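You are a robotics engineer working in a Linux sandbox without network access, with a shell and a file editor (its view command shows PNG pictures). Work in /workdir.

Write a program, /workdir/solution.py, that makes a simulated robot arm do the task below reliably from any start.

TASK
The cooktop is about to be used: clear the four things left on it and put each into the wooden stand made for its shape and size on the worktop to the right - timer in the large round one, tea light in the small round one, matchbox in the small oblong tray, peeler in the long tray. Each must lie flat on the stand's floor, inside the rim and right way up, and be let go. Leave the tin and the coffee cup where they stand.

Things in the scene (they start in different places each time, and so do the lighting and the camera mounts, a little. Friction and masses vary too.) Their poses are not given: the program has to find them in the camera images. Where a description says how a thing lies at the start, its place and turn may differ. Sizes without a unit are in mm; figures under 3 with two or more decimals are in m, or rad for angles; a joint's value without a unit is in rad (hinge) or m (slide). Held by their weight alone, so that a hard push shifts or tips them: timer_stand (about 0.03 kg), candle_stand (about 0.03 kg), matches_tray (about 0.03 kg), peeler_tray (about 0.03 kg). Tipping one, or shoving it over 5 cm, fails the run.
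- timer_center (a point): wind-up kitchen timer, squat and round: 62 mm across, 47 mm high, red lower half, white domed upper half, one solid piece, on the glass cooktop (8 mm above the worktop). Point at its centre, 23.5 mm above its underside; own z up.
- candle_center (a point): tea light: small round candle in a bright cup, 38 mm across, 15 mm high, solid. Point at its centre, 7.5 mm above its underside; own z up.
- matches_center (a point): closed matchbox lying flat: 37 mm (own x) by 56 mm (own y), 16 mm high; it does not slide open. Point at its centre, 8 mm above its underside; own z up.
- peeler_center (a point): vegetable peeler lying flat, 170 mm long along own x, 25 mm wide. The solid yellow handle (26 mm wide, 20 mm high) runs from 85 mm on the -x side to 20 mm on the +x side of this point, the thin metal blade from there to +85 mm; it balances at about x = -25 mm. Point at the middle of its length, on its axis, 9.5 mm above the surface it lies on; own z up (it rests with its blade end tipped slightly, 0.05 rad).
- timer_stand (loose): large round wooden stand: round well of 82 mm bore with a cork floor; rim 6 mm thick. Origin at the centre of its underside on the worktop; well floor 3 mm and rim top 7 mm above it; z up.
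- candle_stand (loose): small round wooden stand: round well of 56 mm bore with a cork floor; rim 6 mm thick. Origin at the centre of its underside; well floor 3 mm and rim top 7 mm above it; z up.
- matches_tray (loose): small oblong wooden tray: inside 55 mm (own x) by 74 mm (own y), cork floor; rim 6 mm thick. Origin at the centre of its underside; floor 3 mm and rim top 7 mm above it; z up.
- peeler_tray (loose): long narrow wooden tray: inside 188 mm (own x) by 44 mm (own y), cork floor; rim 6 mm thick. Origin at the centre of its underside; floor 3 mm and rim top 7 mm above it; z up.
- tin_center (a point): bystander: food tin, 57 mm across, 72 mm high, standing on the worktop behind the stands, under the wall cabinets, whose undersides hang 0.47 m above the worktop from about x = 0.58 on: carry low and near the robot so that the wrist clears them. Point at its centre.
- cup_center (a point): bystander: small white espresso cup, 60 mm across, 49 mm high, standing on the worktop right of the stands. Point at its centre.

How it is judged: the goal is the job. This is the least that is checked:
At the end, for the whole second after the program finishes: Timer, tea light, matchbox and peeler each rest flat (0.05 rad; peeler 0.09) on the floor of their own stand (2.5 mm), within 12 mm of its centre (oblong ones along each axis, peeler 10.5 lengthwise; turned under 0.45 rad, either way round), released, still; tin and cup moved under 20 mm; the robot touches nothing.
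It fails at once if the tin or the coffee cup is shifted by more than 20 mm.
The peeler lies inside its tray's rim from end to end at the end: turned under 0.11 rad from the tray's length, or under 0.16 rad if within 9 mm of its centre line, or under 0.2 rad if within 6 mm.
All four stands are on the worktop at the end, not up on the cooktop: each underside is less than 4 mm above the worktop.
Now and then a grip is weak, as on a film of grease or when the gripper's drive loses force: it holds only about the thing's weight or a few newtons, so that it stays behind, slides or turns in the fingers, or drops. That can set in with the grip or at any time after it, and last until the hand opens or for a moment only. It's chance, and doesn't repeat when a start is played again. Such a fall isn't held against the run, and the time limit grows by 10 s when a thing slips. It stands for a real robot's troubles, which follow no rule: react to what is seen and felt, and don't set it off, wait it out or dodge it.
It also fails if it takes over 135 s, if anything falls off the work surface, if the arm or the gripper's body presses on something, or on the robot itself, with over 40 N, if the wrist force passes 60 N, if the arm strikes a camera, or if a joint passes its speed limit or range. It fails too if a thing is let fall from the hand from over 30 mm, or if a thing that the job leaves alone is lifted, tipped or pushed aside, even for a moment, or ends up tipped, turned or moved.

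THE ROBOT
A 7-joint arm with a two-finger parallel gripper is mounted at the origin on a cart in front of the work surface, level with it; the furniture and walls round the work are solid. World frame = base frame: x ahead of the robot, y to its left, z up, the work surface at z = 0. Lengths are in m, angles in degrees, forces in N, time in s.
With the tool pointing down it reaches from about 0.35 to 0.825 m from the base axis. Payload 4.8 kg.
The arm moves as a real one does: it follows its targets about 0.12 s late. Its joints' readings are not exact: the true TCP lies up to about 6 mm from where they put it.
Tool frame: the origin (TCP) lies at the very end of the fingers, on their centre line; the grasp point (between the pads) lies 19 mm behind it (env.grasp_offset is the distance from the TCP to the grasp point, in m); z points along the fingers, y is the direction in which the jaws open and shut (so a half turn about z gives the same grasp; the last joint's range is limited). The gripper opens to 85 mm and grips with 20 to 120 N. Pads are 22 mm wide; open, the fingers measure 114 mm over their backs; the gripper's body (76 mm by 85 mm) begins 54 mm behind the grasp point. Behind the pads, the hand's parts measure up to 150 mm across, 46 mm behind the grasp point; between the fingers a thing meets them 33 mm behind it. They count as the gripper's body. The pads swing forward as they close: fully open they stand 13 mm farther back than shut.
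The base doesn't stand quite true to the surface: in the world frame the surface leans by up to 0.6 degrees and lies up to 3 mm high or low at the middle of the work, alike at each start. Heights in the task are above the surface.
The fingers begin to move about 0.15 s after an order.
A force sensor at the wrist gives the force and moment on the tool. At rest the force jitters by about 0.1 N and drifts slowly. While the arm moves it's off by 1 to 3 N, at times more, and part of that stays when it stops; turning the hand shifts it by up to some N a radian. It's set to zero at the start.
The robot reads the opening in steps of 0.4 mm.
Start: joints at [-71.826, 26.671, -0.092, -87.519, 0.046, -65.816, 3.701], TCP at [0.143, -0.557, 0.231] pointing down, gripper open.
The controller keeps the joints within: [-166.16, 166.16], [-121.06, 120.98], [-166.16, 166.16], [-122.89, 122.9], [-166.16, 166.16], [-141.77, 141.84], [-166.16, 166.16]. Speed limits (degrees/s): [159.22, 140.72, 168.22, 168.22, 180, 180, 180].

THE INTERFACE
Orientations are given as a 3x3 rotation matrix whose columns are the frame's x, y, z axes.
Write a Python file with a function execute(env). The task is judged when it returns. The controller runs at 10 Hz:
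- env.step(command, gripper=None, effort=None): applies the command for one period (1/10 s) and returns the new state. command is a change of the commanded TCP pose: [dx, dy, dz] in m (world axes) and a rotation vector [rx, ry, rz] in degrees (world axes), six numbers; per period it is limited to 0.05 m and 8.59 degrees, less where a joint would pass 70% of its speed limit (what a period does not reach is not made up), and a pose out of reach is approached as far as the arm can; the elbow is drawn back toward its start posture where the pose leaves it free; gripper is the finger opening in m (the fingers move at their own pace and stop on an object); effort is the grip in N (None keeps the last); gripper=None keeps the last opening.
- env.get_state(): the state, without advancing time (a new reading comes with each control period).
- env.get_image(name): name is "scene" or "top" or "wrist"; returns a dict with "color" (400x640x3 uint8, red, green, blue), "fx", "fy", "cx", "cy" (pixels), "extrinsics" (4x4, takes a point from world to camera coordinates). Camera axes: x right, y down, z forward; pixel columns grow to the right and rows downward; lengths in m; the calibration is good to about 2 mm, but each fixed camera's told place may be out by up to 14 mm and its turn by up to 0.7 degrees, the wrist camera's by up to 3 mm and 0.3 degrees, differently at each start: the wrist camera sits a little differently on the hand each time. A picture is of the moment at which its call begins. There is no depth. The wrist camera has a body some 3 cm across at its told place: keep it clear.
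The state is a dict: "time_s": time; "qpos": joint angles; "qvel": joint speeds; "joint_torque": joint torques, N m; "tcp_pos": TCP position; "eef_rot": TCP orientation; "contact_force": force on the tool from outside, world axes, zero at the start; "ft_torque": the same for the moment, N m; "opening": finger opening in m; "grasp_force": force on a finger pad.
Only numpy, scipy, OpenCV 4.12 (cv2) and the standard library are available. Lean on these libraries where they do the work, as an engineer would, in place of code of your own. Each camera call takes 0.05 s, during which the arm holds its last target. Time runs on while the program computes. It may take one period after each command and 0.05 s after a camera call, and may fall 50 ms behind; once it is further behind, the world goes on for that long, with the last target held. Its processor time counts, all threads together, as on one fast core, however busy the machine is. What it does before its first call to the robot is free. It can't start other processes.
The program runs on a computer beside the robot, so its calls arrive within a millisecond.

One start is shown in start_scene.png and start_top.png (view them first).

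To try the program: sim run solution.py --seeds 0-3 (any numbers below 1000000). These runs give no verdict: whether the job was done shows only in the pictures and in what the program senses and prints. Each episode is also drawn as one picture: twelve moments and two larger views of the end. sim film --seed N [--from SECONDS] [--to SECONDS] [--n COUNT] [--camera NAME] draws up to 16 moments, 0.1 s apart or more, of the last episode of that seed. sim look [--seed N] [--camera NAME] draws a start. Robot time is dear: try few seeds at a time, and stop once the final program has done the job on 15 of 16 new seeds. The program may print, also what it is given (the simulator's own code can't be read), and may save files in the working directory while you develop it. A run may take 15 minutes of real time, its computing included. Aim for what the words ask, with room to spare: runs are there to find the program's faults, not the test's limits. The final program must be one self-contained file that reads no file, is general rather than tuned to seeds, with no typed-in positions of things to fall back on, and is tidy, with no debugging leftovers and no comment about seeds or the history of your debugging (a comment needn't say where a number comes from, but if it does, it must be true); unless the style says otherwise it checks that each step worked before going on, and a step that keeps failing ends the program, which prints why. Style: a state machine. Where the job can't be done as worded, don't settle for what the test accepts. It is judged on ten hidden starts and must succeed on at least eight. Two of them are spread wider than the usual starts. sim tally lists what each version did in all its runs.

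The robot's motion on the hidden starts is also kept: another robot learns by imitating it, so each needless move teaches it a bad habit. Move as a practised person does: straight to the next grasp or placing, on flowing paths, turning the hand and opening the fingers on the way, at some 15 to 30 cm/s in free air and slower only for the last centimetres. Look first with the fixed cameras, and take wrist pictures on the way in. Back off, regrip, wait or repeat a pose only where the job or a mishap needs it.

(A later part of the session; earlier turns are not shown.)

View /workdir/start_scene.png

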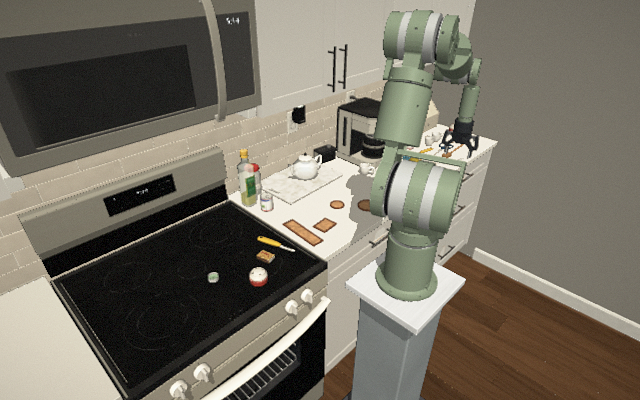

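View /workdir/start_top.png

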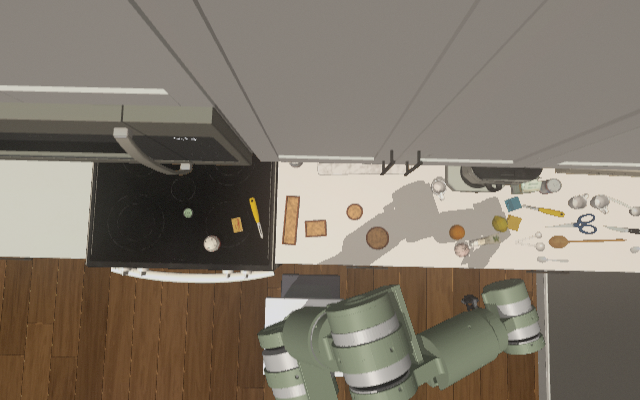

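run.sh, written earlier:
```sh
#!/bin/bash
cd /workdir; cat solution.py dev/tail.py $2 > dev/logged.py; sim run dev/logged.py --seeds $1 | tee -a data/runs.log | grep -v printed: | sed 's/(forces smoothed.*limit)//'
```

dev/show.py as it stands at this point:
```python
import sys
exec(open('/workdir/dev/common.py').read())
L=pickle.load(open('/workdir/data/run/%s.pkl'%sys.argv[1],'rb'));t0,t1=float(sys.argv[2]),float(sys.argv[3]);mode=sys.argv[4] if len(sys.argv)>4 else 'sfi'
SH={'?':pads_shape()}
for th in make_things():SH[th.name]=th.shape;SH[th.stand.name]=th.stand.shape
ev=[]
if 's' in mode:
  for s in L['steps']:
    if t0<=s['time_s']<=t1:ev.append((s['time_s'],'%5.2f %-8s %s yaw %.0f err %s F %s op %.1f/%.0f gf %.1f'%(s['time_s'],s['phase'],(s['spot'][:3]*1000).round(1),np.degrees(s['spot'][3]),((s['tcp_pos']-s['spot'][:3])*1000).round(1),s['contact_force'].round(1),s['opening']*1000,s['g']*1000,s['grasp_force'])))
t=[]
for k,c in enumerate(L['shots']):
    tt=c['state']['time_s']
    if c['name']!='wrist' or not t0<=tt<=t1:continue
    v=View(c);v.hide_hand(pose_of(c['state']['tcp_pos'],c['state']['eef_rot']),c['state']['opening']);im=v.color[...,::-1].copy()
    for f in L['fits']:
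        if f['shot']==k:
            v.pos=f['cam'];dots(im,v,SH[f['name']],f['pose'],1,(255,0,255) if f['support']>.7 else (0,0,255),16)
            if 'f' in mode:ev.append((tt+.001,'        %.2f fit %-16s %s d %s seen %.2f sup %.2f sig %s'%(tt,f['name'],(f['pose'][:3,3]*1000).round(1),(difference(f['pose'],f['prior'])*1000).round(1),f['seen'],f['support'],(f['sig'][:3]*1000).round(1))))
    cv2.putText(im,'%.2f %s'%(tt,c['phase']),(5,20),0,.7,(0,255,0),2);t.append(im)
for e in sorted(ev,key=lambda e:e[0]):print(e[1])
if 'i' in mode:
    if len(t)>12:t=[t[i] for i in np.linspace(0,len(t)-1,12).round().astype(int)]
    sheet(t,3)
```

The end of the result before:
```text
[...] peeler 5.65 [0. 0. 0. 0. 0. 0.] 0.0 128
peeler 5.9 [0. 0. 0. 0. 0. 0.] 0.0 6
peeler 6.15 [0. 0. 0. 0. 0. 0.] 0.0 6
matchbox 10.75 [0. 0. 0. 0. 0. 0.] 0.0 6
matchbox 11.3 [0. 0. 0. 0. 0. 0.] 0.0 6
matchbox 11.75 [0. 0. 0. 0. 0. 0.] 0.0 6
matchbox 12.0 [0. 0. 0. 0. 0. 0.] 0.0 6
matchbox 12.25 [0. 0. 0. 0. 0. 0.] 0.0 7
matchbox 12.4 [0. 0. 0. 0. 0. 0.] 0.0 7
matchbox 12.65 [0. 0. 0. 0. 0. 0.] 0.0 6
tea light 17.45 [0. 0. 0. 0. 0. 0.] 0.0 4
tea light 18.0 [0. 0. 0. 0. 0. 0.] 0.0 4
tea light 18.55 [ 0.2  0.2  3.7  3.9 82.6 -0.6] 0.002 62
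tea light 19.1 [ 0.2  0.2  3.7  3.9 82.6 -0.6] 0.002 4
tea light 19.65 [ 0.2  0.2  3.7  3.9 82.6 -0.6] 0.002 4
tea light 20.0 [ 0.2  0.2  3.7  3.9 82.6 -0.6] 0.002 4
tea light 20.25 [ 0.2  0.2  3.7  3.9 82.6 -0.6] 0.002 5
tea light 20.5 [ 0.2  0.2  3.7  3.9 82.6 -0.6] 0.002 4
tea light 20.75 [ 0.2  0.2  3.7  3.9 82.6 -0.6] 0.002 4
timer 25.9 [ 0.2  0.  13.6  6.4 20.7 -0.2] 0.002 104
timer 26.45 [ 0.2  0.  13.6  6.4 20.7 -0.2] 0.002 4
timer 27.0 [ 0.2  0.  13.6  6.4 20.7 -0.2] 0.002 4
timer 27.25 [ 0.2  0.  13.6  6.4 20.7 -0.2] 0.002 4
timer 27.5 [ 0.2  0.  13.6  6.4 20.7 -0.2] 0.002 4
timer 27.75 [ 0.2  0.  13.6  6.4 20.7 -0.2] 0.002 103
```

```bash
cd /workdir; dev/run.sh 2-7 | grep -v drawn
```

```text
seed 2: ran (29.25 s)
  peaks : {'wrist_N': 11.04, 'joint_speed': 0.3}
        6.7 peeler    off  -5.4  -1.5   2.9 yaw  -0.2 tilt 0.038 w 24.2 ['dz 2.3 F -1.2'] 
       12.4 matchbox  off   2.0   2.9   3.4 yaw   0.3 tilt 0.018 w 37.9 ['dz 3.7 F -0.9'] 
       20.2 tea light off   2.5  -2.4   5.1 yaw   0.0 tilt 0.009 w 36.0 ['dz 5.6 F -0.7'] 
       27.3 timer     off   2.4  -1.2   4.0 yaw  -0.0 tilt 0.008 w 61.0 ['dz 4.2 F -1.8'] 
    27.9 s: all four things are in their stands
      log 265815 []
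seed 3: ran (30.35 s)
  peaks : {'wrist_N': 14.75, 'joint_speed': 0.36}
        7.0 peeler    off  -2.5  -1.6   3.7 yaw  -0.2 tilt 0.030 w 24.2 ['dz 5.7 F -1.3'] 
       14.2 tea light off  -2.1   0.5   2.9 yaw  -0.0 tilt 0.002 w 35.6 ['dz 5.3 F -1.3'] 
       21.6 matchbox  off   3.9   0.4   3.6 yaw  -0.3 tilt 0.046 w 54.7 ['dz 7.1 F -0.8'] slip [ -2.3   0.4   2.8   1.5 -64.2  -3.7] doubt 2.0
       28.1 timer     off  -1.8  -1.0   3.9 yaw  -0.0 tilt 0.005 w 61.0 ['dz 5.3 F -1.7'] 
    28.9 s: all four things are in their stands
      log 482729 [(17.3, 'grip', 13), (25.8, 'grip', 13)]
seed 4: ran (30.87 s, 0.17 s of it while the program computed)
  peaks : {'wrist_N': 17.15, 'joint_speed': 0.25}
        7.0 peeler    off  -1.3  -2.8   2.0 yaw  -1.2 tilt 0.024 w 24.2 ['dz 2.4 F -1.2'] 
       14.4 tea light off   4.6  -3.6   4.3 yaw  -0.0 tilt 0.013 w 36.8 ['dz 5.4 F -0.2'] 
       22.0 matchbox  off   0.8  -0.3   3.5 yaw  -0.4 tilt 0.036 w 54.7 ['dz 4.9 F -0.1'] 
       28.5 timer     off   0.9   0.2   4.1 yaw  -0.0 tilt 0.001 w 60.6 ['dz 5.5 F -1.6'] 
    29.4 s: all four things are in their stands
      log 318576 [(10.0, 'grip', 17)]
seed 5: ran (31.37 s, 0.07 s of it while the program computed)
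  peaks : {'wrist_N': 15.16, 'joint_speed': 0.25}
        8.6 tea light off   3.4  -4.4   4.2 yaw  -0.0 tilt 0.016 w 36.4 ['dz 5.6 F -0.7'] 
       14.6 matchbox  off   0.2  -0.2   3.1 yaw  -0.4 tilt 0.034 w 54.7 ['dz 4.2 F -0.8'] 
       20.9 peeler    off   3.3  -2.2   2.8 yaw  -0.6 tilt 0.039 w 24.2 ['dz 4.5 F -1.1'] 
       29.2 timer     off   3.0  -1.5   3.7 yaw  -0.0 tilt 0.008 w 61.0 ['dz 5.8 F -1.2'] 
    30.0 s: all four things are in their stands
      log 359992 [(24.9, 'grip', 15)]
seed 6: ran (30.46 s, 0.06 s of it while the program computed)
  peaks : {'wrist_N': 39.87, 'joint_speed': 0.59}
        8.6 tea light off   0.4   0.2   3.6 yaw  -0.0 tilt 0.018 w 36.0 ['dz 5.2 F -0.9'] 
       15.0 peeler    off  -1.4   0.7   2.0 yaw   0.6 tilt 0.022 w 26.6 ['dz 5.4 F -0.8'] 
       21.9 matchbox  off  -4.9   1.2   8.2 yaw   0.3 tilt 0.057 w 54.7 ['dz 7.0 F -0.4'] slip [ -2.1   0.6   2.6  -1.5 -54.4  -1.8] doubt 2.0
       28.2 timer     off  -1.5   0.3   3.7 yaw  -0.0 tilt 0.003 w 61.0 ['dz 3.2 F -1.7'] 
    29.1 s: all four things are in their stands
      log 737868 [(12.8, 'grip', 48)]
seed 7: ran (29.9 s)
  peaks : {'wrist_N': 22.42, 'joint_speed': 0.4}
        7.5 tea light off  -1.1  -0.6   2.5 yaw  -0.0 tilt 0.005 w 36.0 ['dz 4.7 F -0.0'] 
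       13.2 matchbox  off  -0.9  -0.3   3.1 yaw   0.1 tilt 0.014 w 37.9 ['dz 3.7 F -1.2'] 
       20.8 peeler    off   0.4   0.5   2.6 yaw  -1.0 tilt 0.025 w 24.2 ['dz 5.5 F -0.8'] 
       27.6 timer     off  -0.5  -0.3   3.6 yaw  -0.0 tilt 0.008 w 61.0 ['dz 4.2 F -1.7'] 
    28.5 s: all four things are in their stands
      log 641130 [(10.7, 'grip', 23)]
6 run
```

```bash
cd /workdir; python3 dev/show.py 737868 12.0 13.3 sf;python3 dev/show.py 359992 7.3 9 sf; python3 dev/show.py 737868 20.5 22 sf;python3 dev/show.py 265815 5.5 7 s; python3 dev/show.py 737868 17.5 22.1 i; ls -t pics | head -3
```

View /workdir/pics/a.png

```text
12.06 reach    [330.3 250.4  25.1] yaw -32 err [ 8.4  1.9 23. ] F [-2.2 -0.   1.4] op 46.9/47 gf 0.0
        12.06 fit peeler           [353.  236.6   1.8] d [ 1.2 -0.4  2.  -1.5 -2.2 -4.7] seen 1.00 sup 1.00 sig [0.3 0.2 0.6]
12.21 reach    [331.3 250.   17. ] yaw -32 err [ 0.5  0.9 10.9] F [-1.4  0.1  0.3] op 46.9/47 gf 0.0
12.31 reach    [331.6 249.9  10.8] yaw -32 err [-1.6 -1.7  6.3] F [-1.4  0.2  0.4] op 46.9/47 gf 0.0
12.41 reach    [331.7 249.9   7.5] yaw -32 err [-1.1 -3.   3.1] F [-1.6  0.   0.2] op 46.9/47 gf 0.0
12.51 reach    [331.7 249.9   5.1] yaw -32 err [-0.3 -2.2  2.5] F [-0.9 -0.1  0. ] op 46.9/47 gf 0.0
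12.61 grip     [331.7 249.9   5.1] yaw -32 err [ 0.3 -0.8  1.6] F [-0.6 -0.5  0.1] op 46.9/0 gf 0.0
12.71 grip     [331.7 249.9   7.1] yaw -32 err [ 0.4 -0.5 -0.5] F [-1.1 -0.3 -0.1] op 41.1/0 gf 0.0
12.81 grip     [331.7 249.9   7.5] yaw -32 err [ 0.9  0.1 -0.7] F [ 9.6 23.9 40.7] op 26.6/0 gf 20.5
        12.81 fit peeler           [352.7 236.9   2. ] d [-0.6 -0.2  0.2 -1.  -0.9 -1.1] seen 0.61 sup 0.92 sig [0.3 0.2 0.5]
12.96 carry    [331.7 249.9  10.7] yaw -32 err [ 0.8  0.1 -3.5] F [-0.7  0.2 -0. ] op 24.6/0 gf 19.7
13.06 carry    [332.1 249.3  19.6] yaw -32 err [ -1.8  -0.9 -10.9] F [-0.7 -0.3 -2.2] op 24.6/0 gf 19.7
13.16 carry    [337.2 239.3  24. ] yaw -30 err [-7.7  6.2 -9.3] F [-1.2  1.2 -1.2] op 24.6/0 gf 19.7
13.26 carry    [345.2 223.   26.4] yaw -28 err [-9.7 19.  -3.7] F [-2.9  0.8 -1.7] op 24.6/0 gf 19.7
 7.37 carry    [ 398.7 -354.8   22.5] yaw -50 err [ 0.3 34.4  2.3] F [0.6 0.1 0.4] op 36.4/0 gf 20.1
        7.37 fit tea light        [ 397.7 -319.9   18.9] d [-0.1  0.   0.1 -0.  -0.  -0. ] seen 0.62 sup 0.97 sig [0.1 0.1 0.1]
        7.37 fit tea light stand  [ 399.9 -420.1   -6.6] d [ 0.5  0.8  1.6 -0.5  0.7 -0. ] seen 0.94 sup 0.99 sig [0.2 0.2 0.4]
 7.52 carry    [ 399.2 -379.3   23.7] yaw -50 err [-2.3 22.4  2. ] F [-0.4 -0.1  0. ] op 36.4/0 gf 20.1
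 7.62 carry    [ 399.8 -397.5   22.7] yaw -50 err [-3.6 22.7  3. ] F [-0.4 -1.3 -0.8] op 36.4/0 gf 20.1
        7.62 fit tea light        [ 395.  -374.3   19.8] d [-0.1  0.   0.1 -0.  -0.  -0. ] seen 0.62 sup 1.00 sig [0.1 0.1 0.1]
        7.62 fit tea light stand  [ 399.9 -419.5   -6.6] d [ 0.   0.6  0.   0.4  0.3 -0. ] seen 0.95 sup 0.99 sig [0.2 0.1 0.4]
 7.77 carry    [ 400.5 -409.9   20.7] yaw -50 err [-1.9 11.6  4.5] F [ 0.5 -0.2  0. ] op 36.4/0 gf 20.1
 7.87 carry    [ 401.  -418.3   17.4] yaw -50 err [-1.2 10.2  5.6] F [-0.2 -0.9 -0.3] op 36.4/0 gf 20.1
        7.87 fit tea light        [ 398.5 -407.6   17.1] d [-0.1  0.   0.1 -0.  -0.   0. ] seen 0.62 sup 0.93 sig [0.1 0.1 0.1]
        7.87 fit tea light stand  [ 399.8 -419.3   -6.7] d [-0.1  0.2 -0.2  0.1  0.4 -0. ] seen 0.58 sup 0.98 sig [0.2 0.1 0.6]
 8.02 carry    [ 401.  -419.8   11.4] yaw -50 err [0.3 1.7 6. ] F [ 0.8 -0.3 -0.3] op 36.4/0 gf 20.1
 8.12 carry    [ 401.  -419.7    7.6] yaw -50 err [-1.6  1.8  4.9] F [-0.4 -0.5 -0.4] op 36.4/0 gf 20.1
        8.12 fit tea light        [ 398.2 -417.5    6.6] d [-0.1  0.   0.1 -0.  -0.   0. ] seen 0.62 sup 0.97 sig [0.1 0.1 0.1]
        8.12 fit tea light stand  [ 399.8 -419.1   -6.9] d [-0.   0.2 -0.1  0.3  0.6 -0.1] seen 0.47 sup 0.98 sig [0.2 0.2 0.6]
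 8.27 carry    [ 401.  -419.6    5.2] yaw -50 err [-0.1  0.8  2.6] F [-0.1  0.  -0.7] op 36.4/0 gf 20.1
 8.37 release  [ 401.  -419.6    5.2] yaw -50 err [ 1.  -0.3  1.7] F [ 0.3 -0.5 -0.2] op 36.4/52 gf 20.1
 8.47 release  [ 401.  -419.6    5.2] yaw -50 err [ 1.6 -1.2  1.5] F [ 0.3 -0.1  0.2] op 42.2/52 gf 0.0
 8.57 release  [ 401.  -419.6    5.2] yaw -50 err [ 1.9 -1.7  1.4] F [ 0.4 -0.  -0. ] op 52.4/52 gf 0.0
        8.57 fit tea light        [ 403.1 -423.4   -2.5] d [ 1.4 -2.5  1.3 12.5 -7.2 -0. ] seen 1.00 sup 1.00 sig [0.2 0.2 0.4]
        8.57 fit tea light stand  [ 399.7 -419.1   -6.7] d [-0.1  0.1  0.2  0.6  0.9 -0.1] seen 0.77 sup 1.00 sig [0.2 0.1 0.4]
 8.72 reach    [ 401.  -419.6    8.7] yaw -50 err [ 2.  -2.1 -2.4] F [ 0.6 -0.5  0.3] op 52.4/52 gf 0.0
 8.82 reach    [ 401.1 -419.4   18.9] yaw -50 err [  0.9  -1.7 -11.9] F [ 0.2 -0.7 -0.2] op 52.4/78 gf 0.0
 8.92 reach    [ 403.2 -413.6   33.8] yaw -50 err [ -3.7  -5.1 -19.6] F [-0.1 -0.1 -0.7] op 58.3/78 gf 0.0
20.51 carry    [ 426.6 -116.2   28.8] yaw -2 err [ 7.2 31.1 10.4] F [-1.8  1.2  0. ] op 54.7/0 gf 21.3
20.61 carry    [ 421.3 -144.2   27.2] yaw -4 err [ 4.2 32.9  5.8] F [-2.6 -0.1 -0.3] op 54.7/0 gf 21.3
20.71 carry    [ 415.6 -172.1   27.2] yaw -5 err [-0.3 33.3  1.3] F [-2.8 -0.2  0.4] op 54.7/0 gf 21.3
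        20.71 fit matchbox         [ 413.  -139.2   23.8] d [-0.  0. -0.  0. -0.  0.] seen 0.58 sup 0.97 sig [0.1 0.1 0.1]
        20.71 fit matchbox stand   [ 400.6 -241.5   -5.6] d [ 2.  -4.4  0.3 -0.2  1.3  1.9] seen 0.41 sup 0.84 sig [0.5 0.7 1.2]
20.86 carry    [ 411.5 -199.7   27.2] yaw -5 err [-1.4 25.5  0.5] F [-2.6  0.4  0.3] op 54.7/0 gf 21.3
20.96 carry    [ 407.7 -218.6   26. ] yaw -5 err [-0.4 22.6  2.8] F [-1.9  0.7  0.4] op 54.7/0 gf 21.3
        20.96 fit matchbox         [ 405.  -196.2   24.1] d [ 0.   0.  -0.   0.  -0.   0.1] seen 0.58 sup 0.97 sig [0.1 0.1 0.1]
        20.96 fit matchbox stand   [ 400.5 -240.1   -5.5] d [-0.1  1.4  0.   0.7  0.4  1.5] seen 0.54 sup 1.00 sig [0.3 0.3 0.7]
21.11 carry    [ 404.7 -230.4   23.9] yaw -5 err [-1.3 10.1  4.3] F [-1.5 -1.5  0.3] op 54.7/0 gf 21.3
21.21 carry    [ 402.6 -238.3   20.4] yaw -5 err [-0.5  9.2  5.7] F [-2.  -0.1 -0.9] op 54.7/0 gf 21.3
        21.21 fit matchbox         [ 399.9 -229.4   21.4] d [ 0.  0. -0.  0. -0.  0.] seen 0.58 sup 0.86 sig [0.1 0.1 0.1]
        21.21 fit matchbox stand   [ 400.5 -239.6   -5.3] d [-0.1  0.5  0.3  0.2  0.5  0.1] seen 0.49 sup 1.00 sig [0.2 0.2 0.6]
21.36 carry    [ 402.2 -239.5   14.7] yaw -5 err [-1.5  2.6  6.1] F [-1.3 -0.4  0.1] op 54.7/0 gf 21.3
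21.46 carry    [ 402.1 -239.3   11.1] yaw -5 err [-1.3  1.   5.1] F [-1.4  0.2  0.2] op 54.7/0 gf 21.3
        21.46 fit matchbox         [ 398.5 -238.6   11.4] d [ 0.   0.  -0.   0.  -0.   0.1] seen 0.58 sup 0.90 sig [0.1 0.1 0.1]
        21.46 fit matchbox stand   [ 400.4 -239.5   -5.3] d [-0.   0.1 -0.  -0.   0.8  0.1] seen 0.49 sup 1.00 sig [0.2 0.2 0.5]
21.61 carry    [ 402.1 -239.2    8.7] yaw -5 err [-0.3  0.7  2. ] F [-1.3 -0.3 -0.4] op 54.7/0 gf 21.3
21.71 release  [ 402.1 -239.2    8.7] yaw -5 err [0.7 0.1 0.8] F [-1.6 -0.  -0.3] op 54.7/71 gf 21.3
21.81 release  [ 402.1 -239.2    8.7] yaw -5 err [ 1.3 -0.5  0.6] F [-1.5 -0.2  0.5] op 60.6/71 gf 0.0
21.91 release  [ 402.1 -239.2    8.7] yaw -5 err [ 1.5 -0.9  0.5] F [-1.6  0.   0.3] op 70.8/71 gf 0.0
        21.91 fit matchbox         [ 405.3 -241.2    2.5] d [ 3.9 -0.8  4.9  1.2 58.8  1.9] seen 1.00 sup 0.98 sig [0.3 0.2 0.4]
        21.91 fit matchbox stand   [ 400.5 -239.5   -5.6] d [ 0.1 -0.  -0.3 -0.4 -1.7  0.5] seen 0.61 sup 1.00 sig [0.2 0.2 0.3]
 5.50 carry    [457.2  49.4  27.7] yaw 7 err [ 2.9 28.8  2.8] F [-1.7  1.1 -1.3] op 24.2/0 gf 21.9
 5.65 carry    [458.2  29.   26.5] yaw 8 err [ 2.6 20.   3.6] F [-0.5  1.  -1.2] op 24.2/0 gf 21.9
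 5.75 carry    [459.   14.9  24.5] yaw 9 err [ 3.7 18.   5.6] F [ 0.1 -0.  -1.2] op 24.2/0 gf 21.9
 5.90 carry    [459.4   5.8  21.6] yaw 9 err [ 6.1 10.8  8.3] F [-0.2 -0.1 -0.5] op 24.2/0 gf 21.9
 6.00 carry    [459.5   2.6  16.1] yaw 9 err [ 6.9  8.  11.5] F [-0.   0.4 -0.5] op 24.2/0 gf 21.9
 6.15 carry    [459.4   3.5  12. ] yaw 9 err [ 2.5 -0.4  6.5] F [-0.3  1.3 -1. ] op 24.2/0 gf 21.9
 6.25 carry    [459.3   3.8   9.5] yaw 9 err [ 0.2 -2.7  3.2] F [ 0.  -0.3 -0.9] op 24.2/0 gf 21.9
 6.35 set_down [459.3   3.8   9.5] yaw 9 err [-2.1 -2.7 -0.6] F [-0.2  0.9 -1.2] op 24.2/0 gf 21.9
 6.45 release  [459.3   3.8   9.5] yaw 9 err [-3.4 -2.  -1.4] F [-0.2  0.5 -0.7] op 24.2/40 gf 21.9
 6.55 release  [459.3   3.8   9.5] yaw 9 err [-4.3 -1.4 -1.2] F [-0.2  0.4 -0.1] op 30.1/40 gf 0.0
 6.65 release  [459.3   3.8   9.5] yaw 9 err [-4.9 -1.1 -1. ] F [-0.7  0.4 -0.4] op 40.3/40 gf 0.0
 6.80 reach    [459.3   3.8  12.8] yaw 9 err [-1.4 -0.6 -2.9] F [ 0.8  0.6 -0.2] op 40.3/40 gf 0.0
 6.90 reach    [459.3   3.8  22.5] yaw 9 err [ -1.   -0.4 -10.9] F [-0.1  0.5 -0.3] op 40.3/40 gf 0.0
 7.00 reach    [458.9   6.   36.3] yaw 9 err [ -3.   -2.6 -17.9] F [ 0.3 -0.1 -0.7] op 40.3/59 gf 0.0
a.png
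film_46_7.png
film_46_6.png
```

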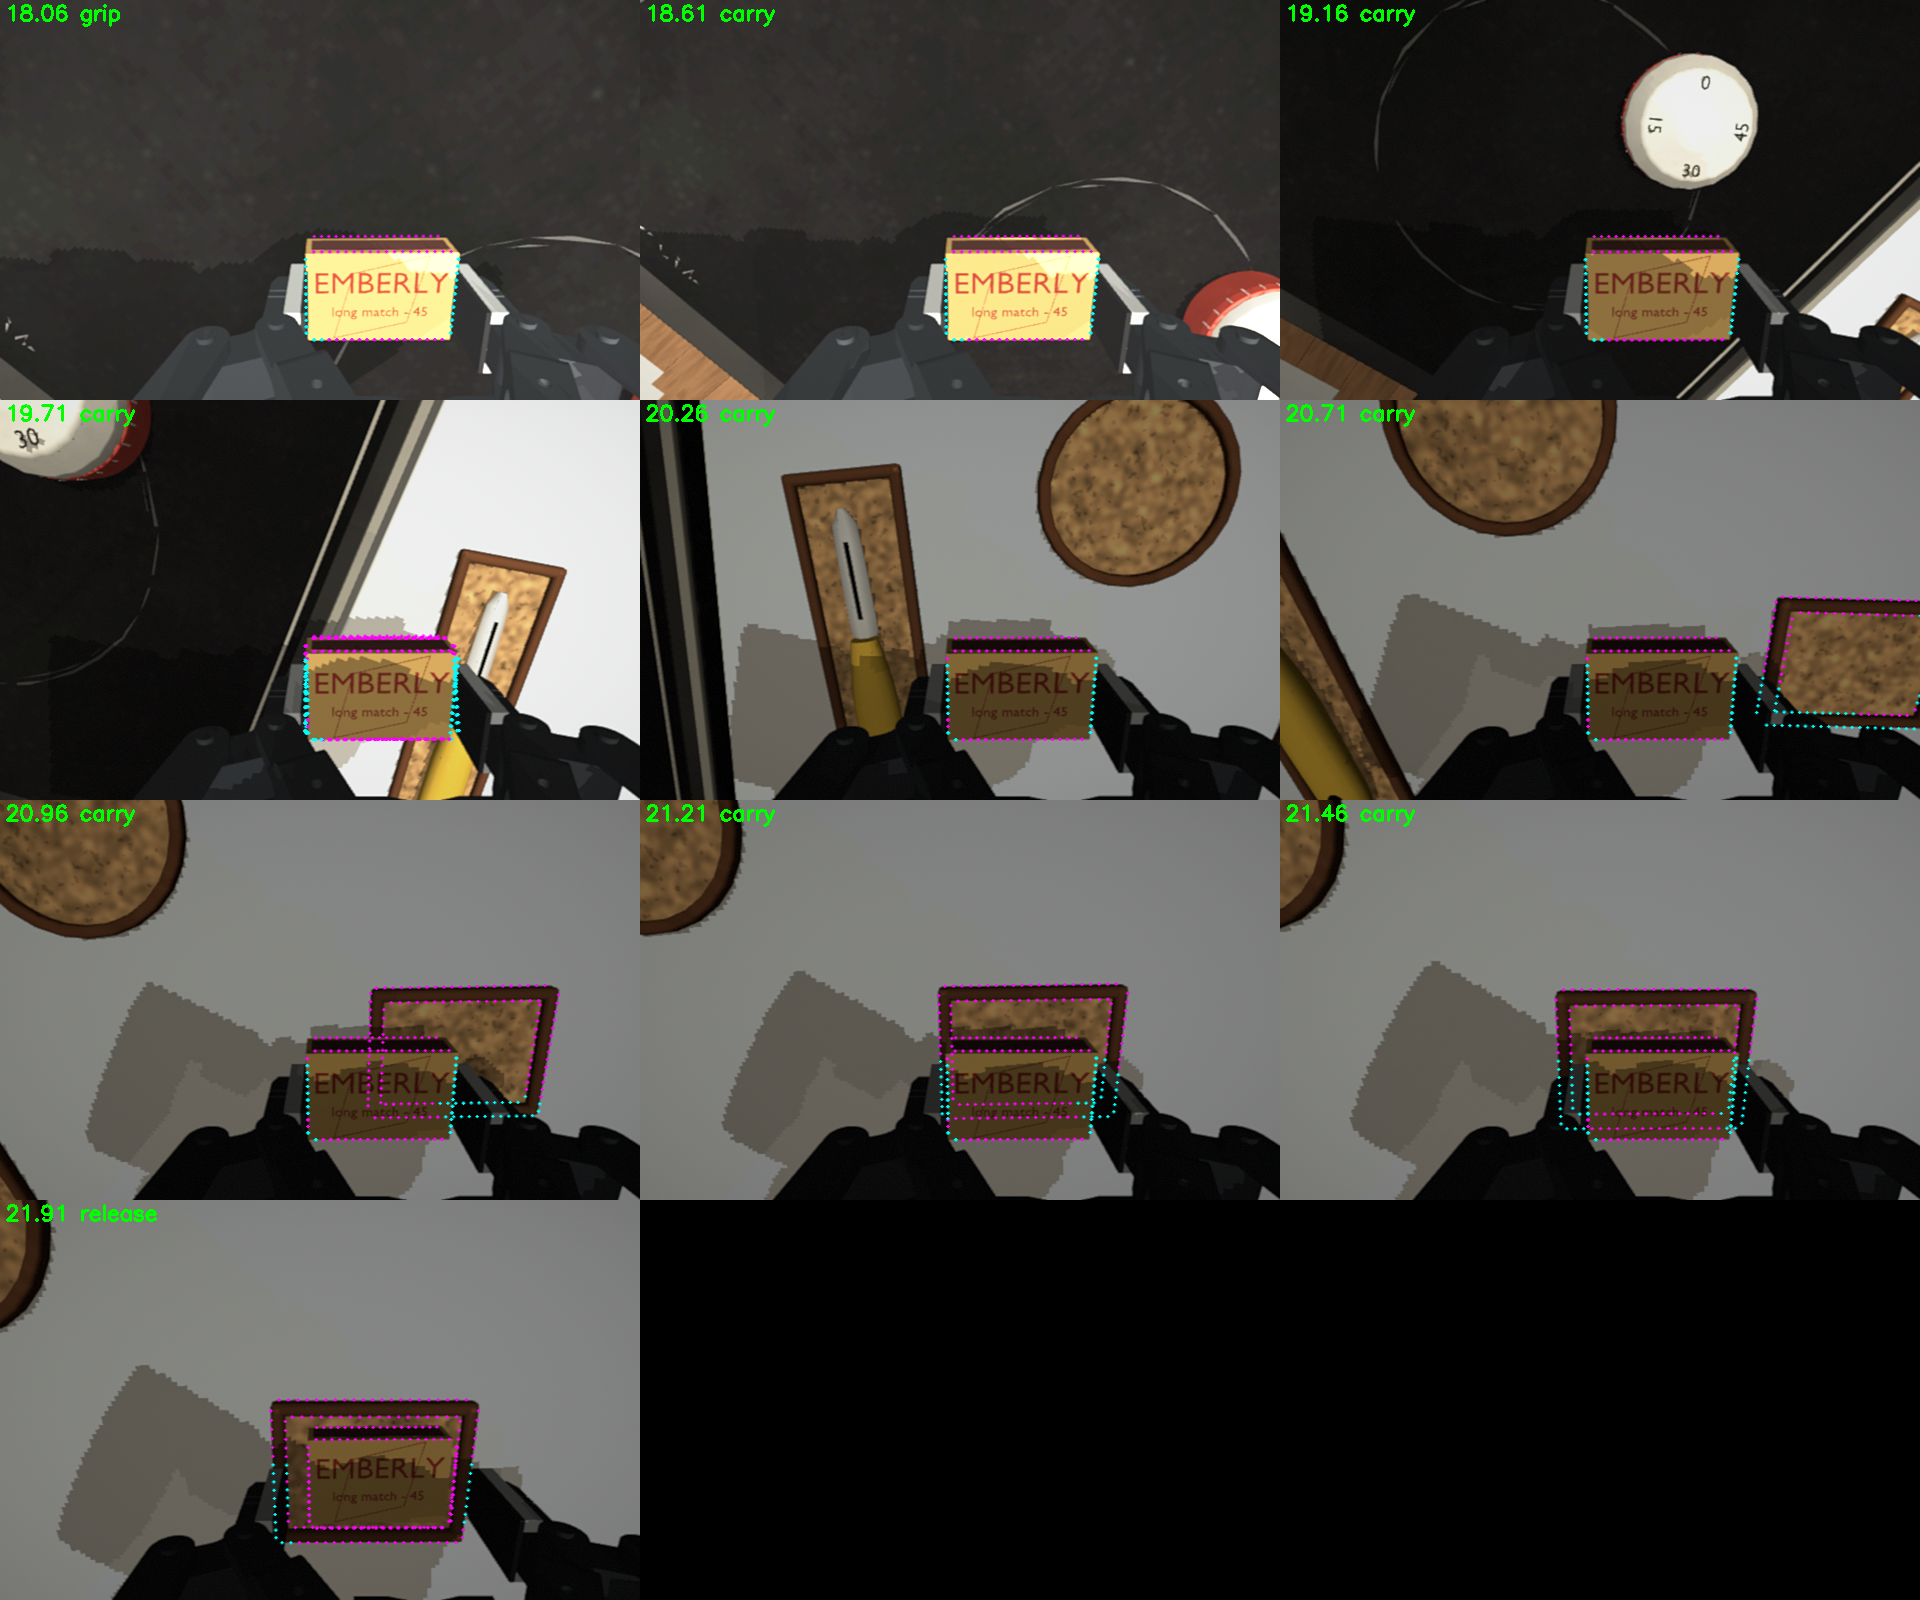

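```bash
cd /workdir; cat > dev/stats.py <<'E'
import sys
exec(open('/workdir/dev/common.py').read())
for k in sys.argv[1:]:
    L=pickle.load(open('/workdir/data/run/%s.pkl'%k,'rb'));print(k)
    for n in('peeler','matchbox','tea light','timer'):
        F=[f for f in L['fits'] if f['name']==n];ph=lambda f:L['shots'][f['shot']]['phase']
        r=[f for f in F if ph(f) in('reach','survey') and f['support']>.7];g=[f for f in F if ph(f)=='grip'];e=[f for f in F if ph(f)=='release']
        if not(g and e):continue
        R=L['shots'][e[-1]['shot']]['state']['eef_rot'];st=L['shots'][g[0]['shot']]['state']
        first={}
        for f in F:
            if ph(f)=='carry':first.setdefault(f['shot'],f['support'])
        print('  %-9s at %s z'%(n,(g[0]['pose'][:2,3]*1000).round()),[round(float(f['pose'][2,3])*1000,1) for f in r if f['shot']<g[0]['shot']][-4:],'tcp-z %.1f'%(1000*(st['tcp_pos'][2]-g[0]['pose'][2,3])),'sup %.2f'%g[0]['support'],'rel',(R.T@difference(e[-1]['pose'],e[0]['prior'])[:3]*1000).round(1),'%.2f'%e[-1]['support'],'carry min %.2f'%min(first.values()))
E
python3 dev/stats.py 265815 482729 318576 359992 737868 641130; python3 dev/show.py 737868 10.5 13.5 i; python3 dev/show.py 737868 10.5 12.2 f
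```

View /workdir/pics/a.png

```text
265815
  peeler    at [427. 161.] z [5.4, 7.4, 8.1, 7.0] tcp-z 6.1 sup 1.00 rel [ 0.1  0.6 -0.4] 1.00 carry min 0.85
  matchbox  at [517. 282.] z [5.6, 9.6, 7.7, 8.1] tcp-z 4.2 sup 0.83 rel [-0.9  1.2 -0. ] 1.00 carry min 0.86
  tea light at [375. 396.] z [7.4, 8.3, 8.1, 7.5] tcp-z 5.5 sup 1.00 rel [ 3.1  0.5 -2.2] 0.83 carry min 0.97
  timer     at [420. 242.] z [7.3, 6.9, 6.6, 6.6] tcp-z 5.3 sup 0.96 rel [ 1.2 -0.3 -1.1] 0.81 carry min 0.96
482729
  peeler    at [457. 181.] z [8.0, 8.2, 7.9, 7.4] tcp-z 6.1 sup 1.00 rel [-1.7  0.6 -0.9] 1.00 carry min 0.97
  matchbox  at [545. 413.] z [7.8, 8.3, 9.4, 8.7] tcp-z 1.7 sup 0.74 rel [ 4.9 -0.9 -0.5] 0.98 carry min 0.73
  tea light at [482. 471.] z [5.8, 7.1, 7.4, 7.3] tcp-z 5.7 sup 1.00 rel [-0.8 -0.3  0.3] 1.00 carry min 1.00
  timer     at [440. 311.] z [6.4, 6.9, 7.4, 7.5] tcp-z 5.1 sup 1.00 rel [-0.4  0.1 -0.9] 0.92 carry min 0.96
318576
  peeler    at [546. 223.] z [4.5, 4.1, 3.5, 4.1] tcp-z 6.2 sup 0.82 rel [1.8 1.3 1. ] 0.75 carry min 0.68
  matchbox  at [496. 333.] z [7.0, 6.7, 7.5, 8.0] tcp-z 1.7 sup 1.00 rel [-1.  -0.2 -0.3] 0.98 carry min 0.68
  tea light at [348. 343.] z [3.5, 3.6, 4.4, 4.9] tcp-z 3.5 sup 1.00 rel [ 2.5 -0.3 -1.6] 1.00 carry min 0.96
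  timer     at [410. 277.] z [5.0, 6.0, 5.7, 6.1] tcp-z 5.6 sup 0.96 rel [ 0.1 -0.6 -1.1] 1.00 carry min 0.96
359992
  peeler    at [349. 276.] z [4.0, 4.5, 4.6, 5.2] tcp-z 5.4 sup 1.00 rel [2.  1.6 0.1] 0.98 carry min 0.97
  matchbox  at [389. 201.] z [1.4, 5.8, 6.3, 6.1] tcp-z 2.7 sup 1.00 rel [-0.2 -0.7  0. ] 0.96 carry min 0.91
  tea light at [600. 182.] z [4.4, 5.0, 5.4, 5.6] tcp-z 6.0 sup 1.00 rel [ 2.8  0.5 -1.3] 1.00 carry min 0.93
  timer     at [499. 476.] z [7.3, 8.6, 8.5] tcp-z 4.9 sup 0.96 rel [ 0.6 -0.3 -0.8] 0.97 carry min 0.85
737868
  peeler    at [353. 237.] z [-0.2, 1.8] tcp-z 4.8 sup 0.92 rel [ 0.2 -1.3  1.1] 0.86 carry min 0.62
  matchbox  at [435. 417.] z [6.7, 7.1, 8.4, 8.0] tcp-z 2.0 sup 0.83 rel [ 4.   0.4 -4.8] 0.98 carry min 0.74
  tea light at [523. 185.] z [3.9, 4.5, 5.2, 5.6] tcp-z 5.5 sup 1.00 rel [-0.2 -0.2 -0.5] 0.98 carry min 0.89
  timer     at [509. 271.] z [8.1, 6.9, 7.7, 7.6] tcp-z 4.1 sup 1.00 rel [-0.2 -0.3 -0.8] 0.97 carry min 0.88
641130
  peeler    at [563. 389.] z [6.9, 6.4] tcp-z 5.5 sup 0.79 rel [-0.3 -0.4  0.4] 0.85 carry min 0.75
  matchbox  at [363. 221.] z [5.3, 6.1, 6.0] tcp-z 4.0 sup 0.81 rel [-0.1 -0.1 -0.1] 1.00 carry min 0.98
  tea light at [508. 176.] z [3.9, 4.5, 4.9, 5.1] tcp-z 5.5 sup 1.00 rel [-0.4  1.   0.8] 1.00 carry min 0.97
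  timer     at [524. 270.] z [6.3, 7.3, 7.0, 7.4] tcp-z 4.6 sup 0.93 rel [-0.1  0.1 -0.7] 0.98 carry min 0.89
        10.76 fit peeler stand     [419.1  38.7  -4.5] d [ 0.3  0.2  0.   0.9 -0.3 -0.4] seen 0.54 sup 0.99 sig [0.3 0.5 1. ]
        11.31 fit peeler stand     [420.3  37.6  -3.8] d [ 1.2 -1.   0.8  0.6 -1.9 -1.8] seen 0.84 sup 0.99 sig [0.3 0.2 0.5]
        11.56 fit peeler stand     [420.5  37.1  -3.8] d [ 0.2 -0.6  0.  -0.9 -0.1  0.1] seen 0.34 sup 0.90 sig [0.7 0.5 0.8]
        11.81 fit peeler           [351.7 237.   -0.2] d [  1.5  -3.   -3.3   0.    0.2 -29. ] seen 0.61 sup 1.00 sig [0.4 0.2 1.3]
        12.06 fit peeler           [353.  236.6   1.8] d [ 1.2 -0.4  2.  -1.5 -2.2 -4.7] seen 1.00 sup 1.00 sig [0.3 0.2 0.6]
```

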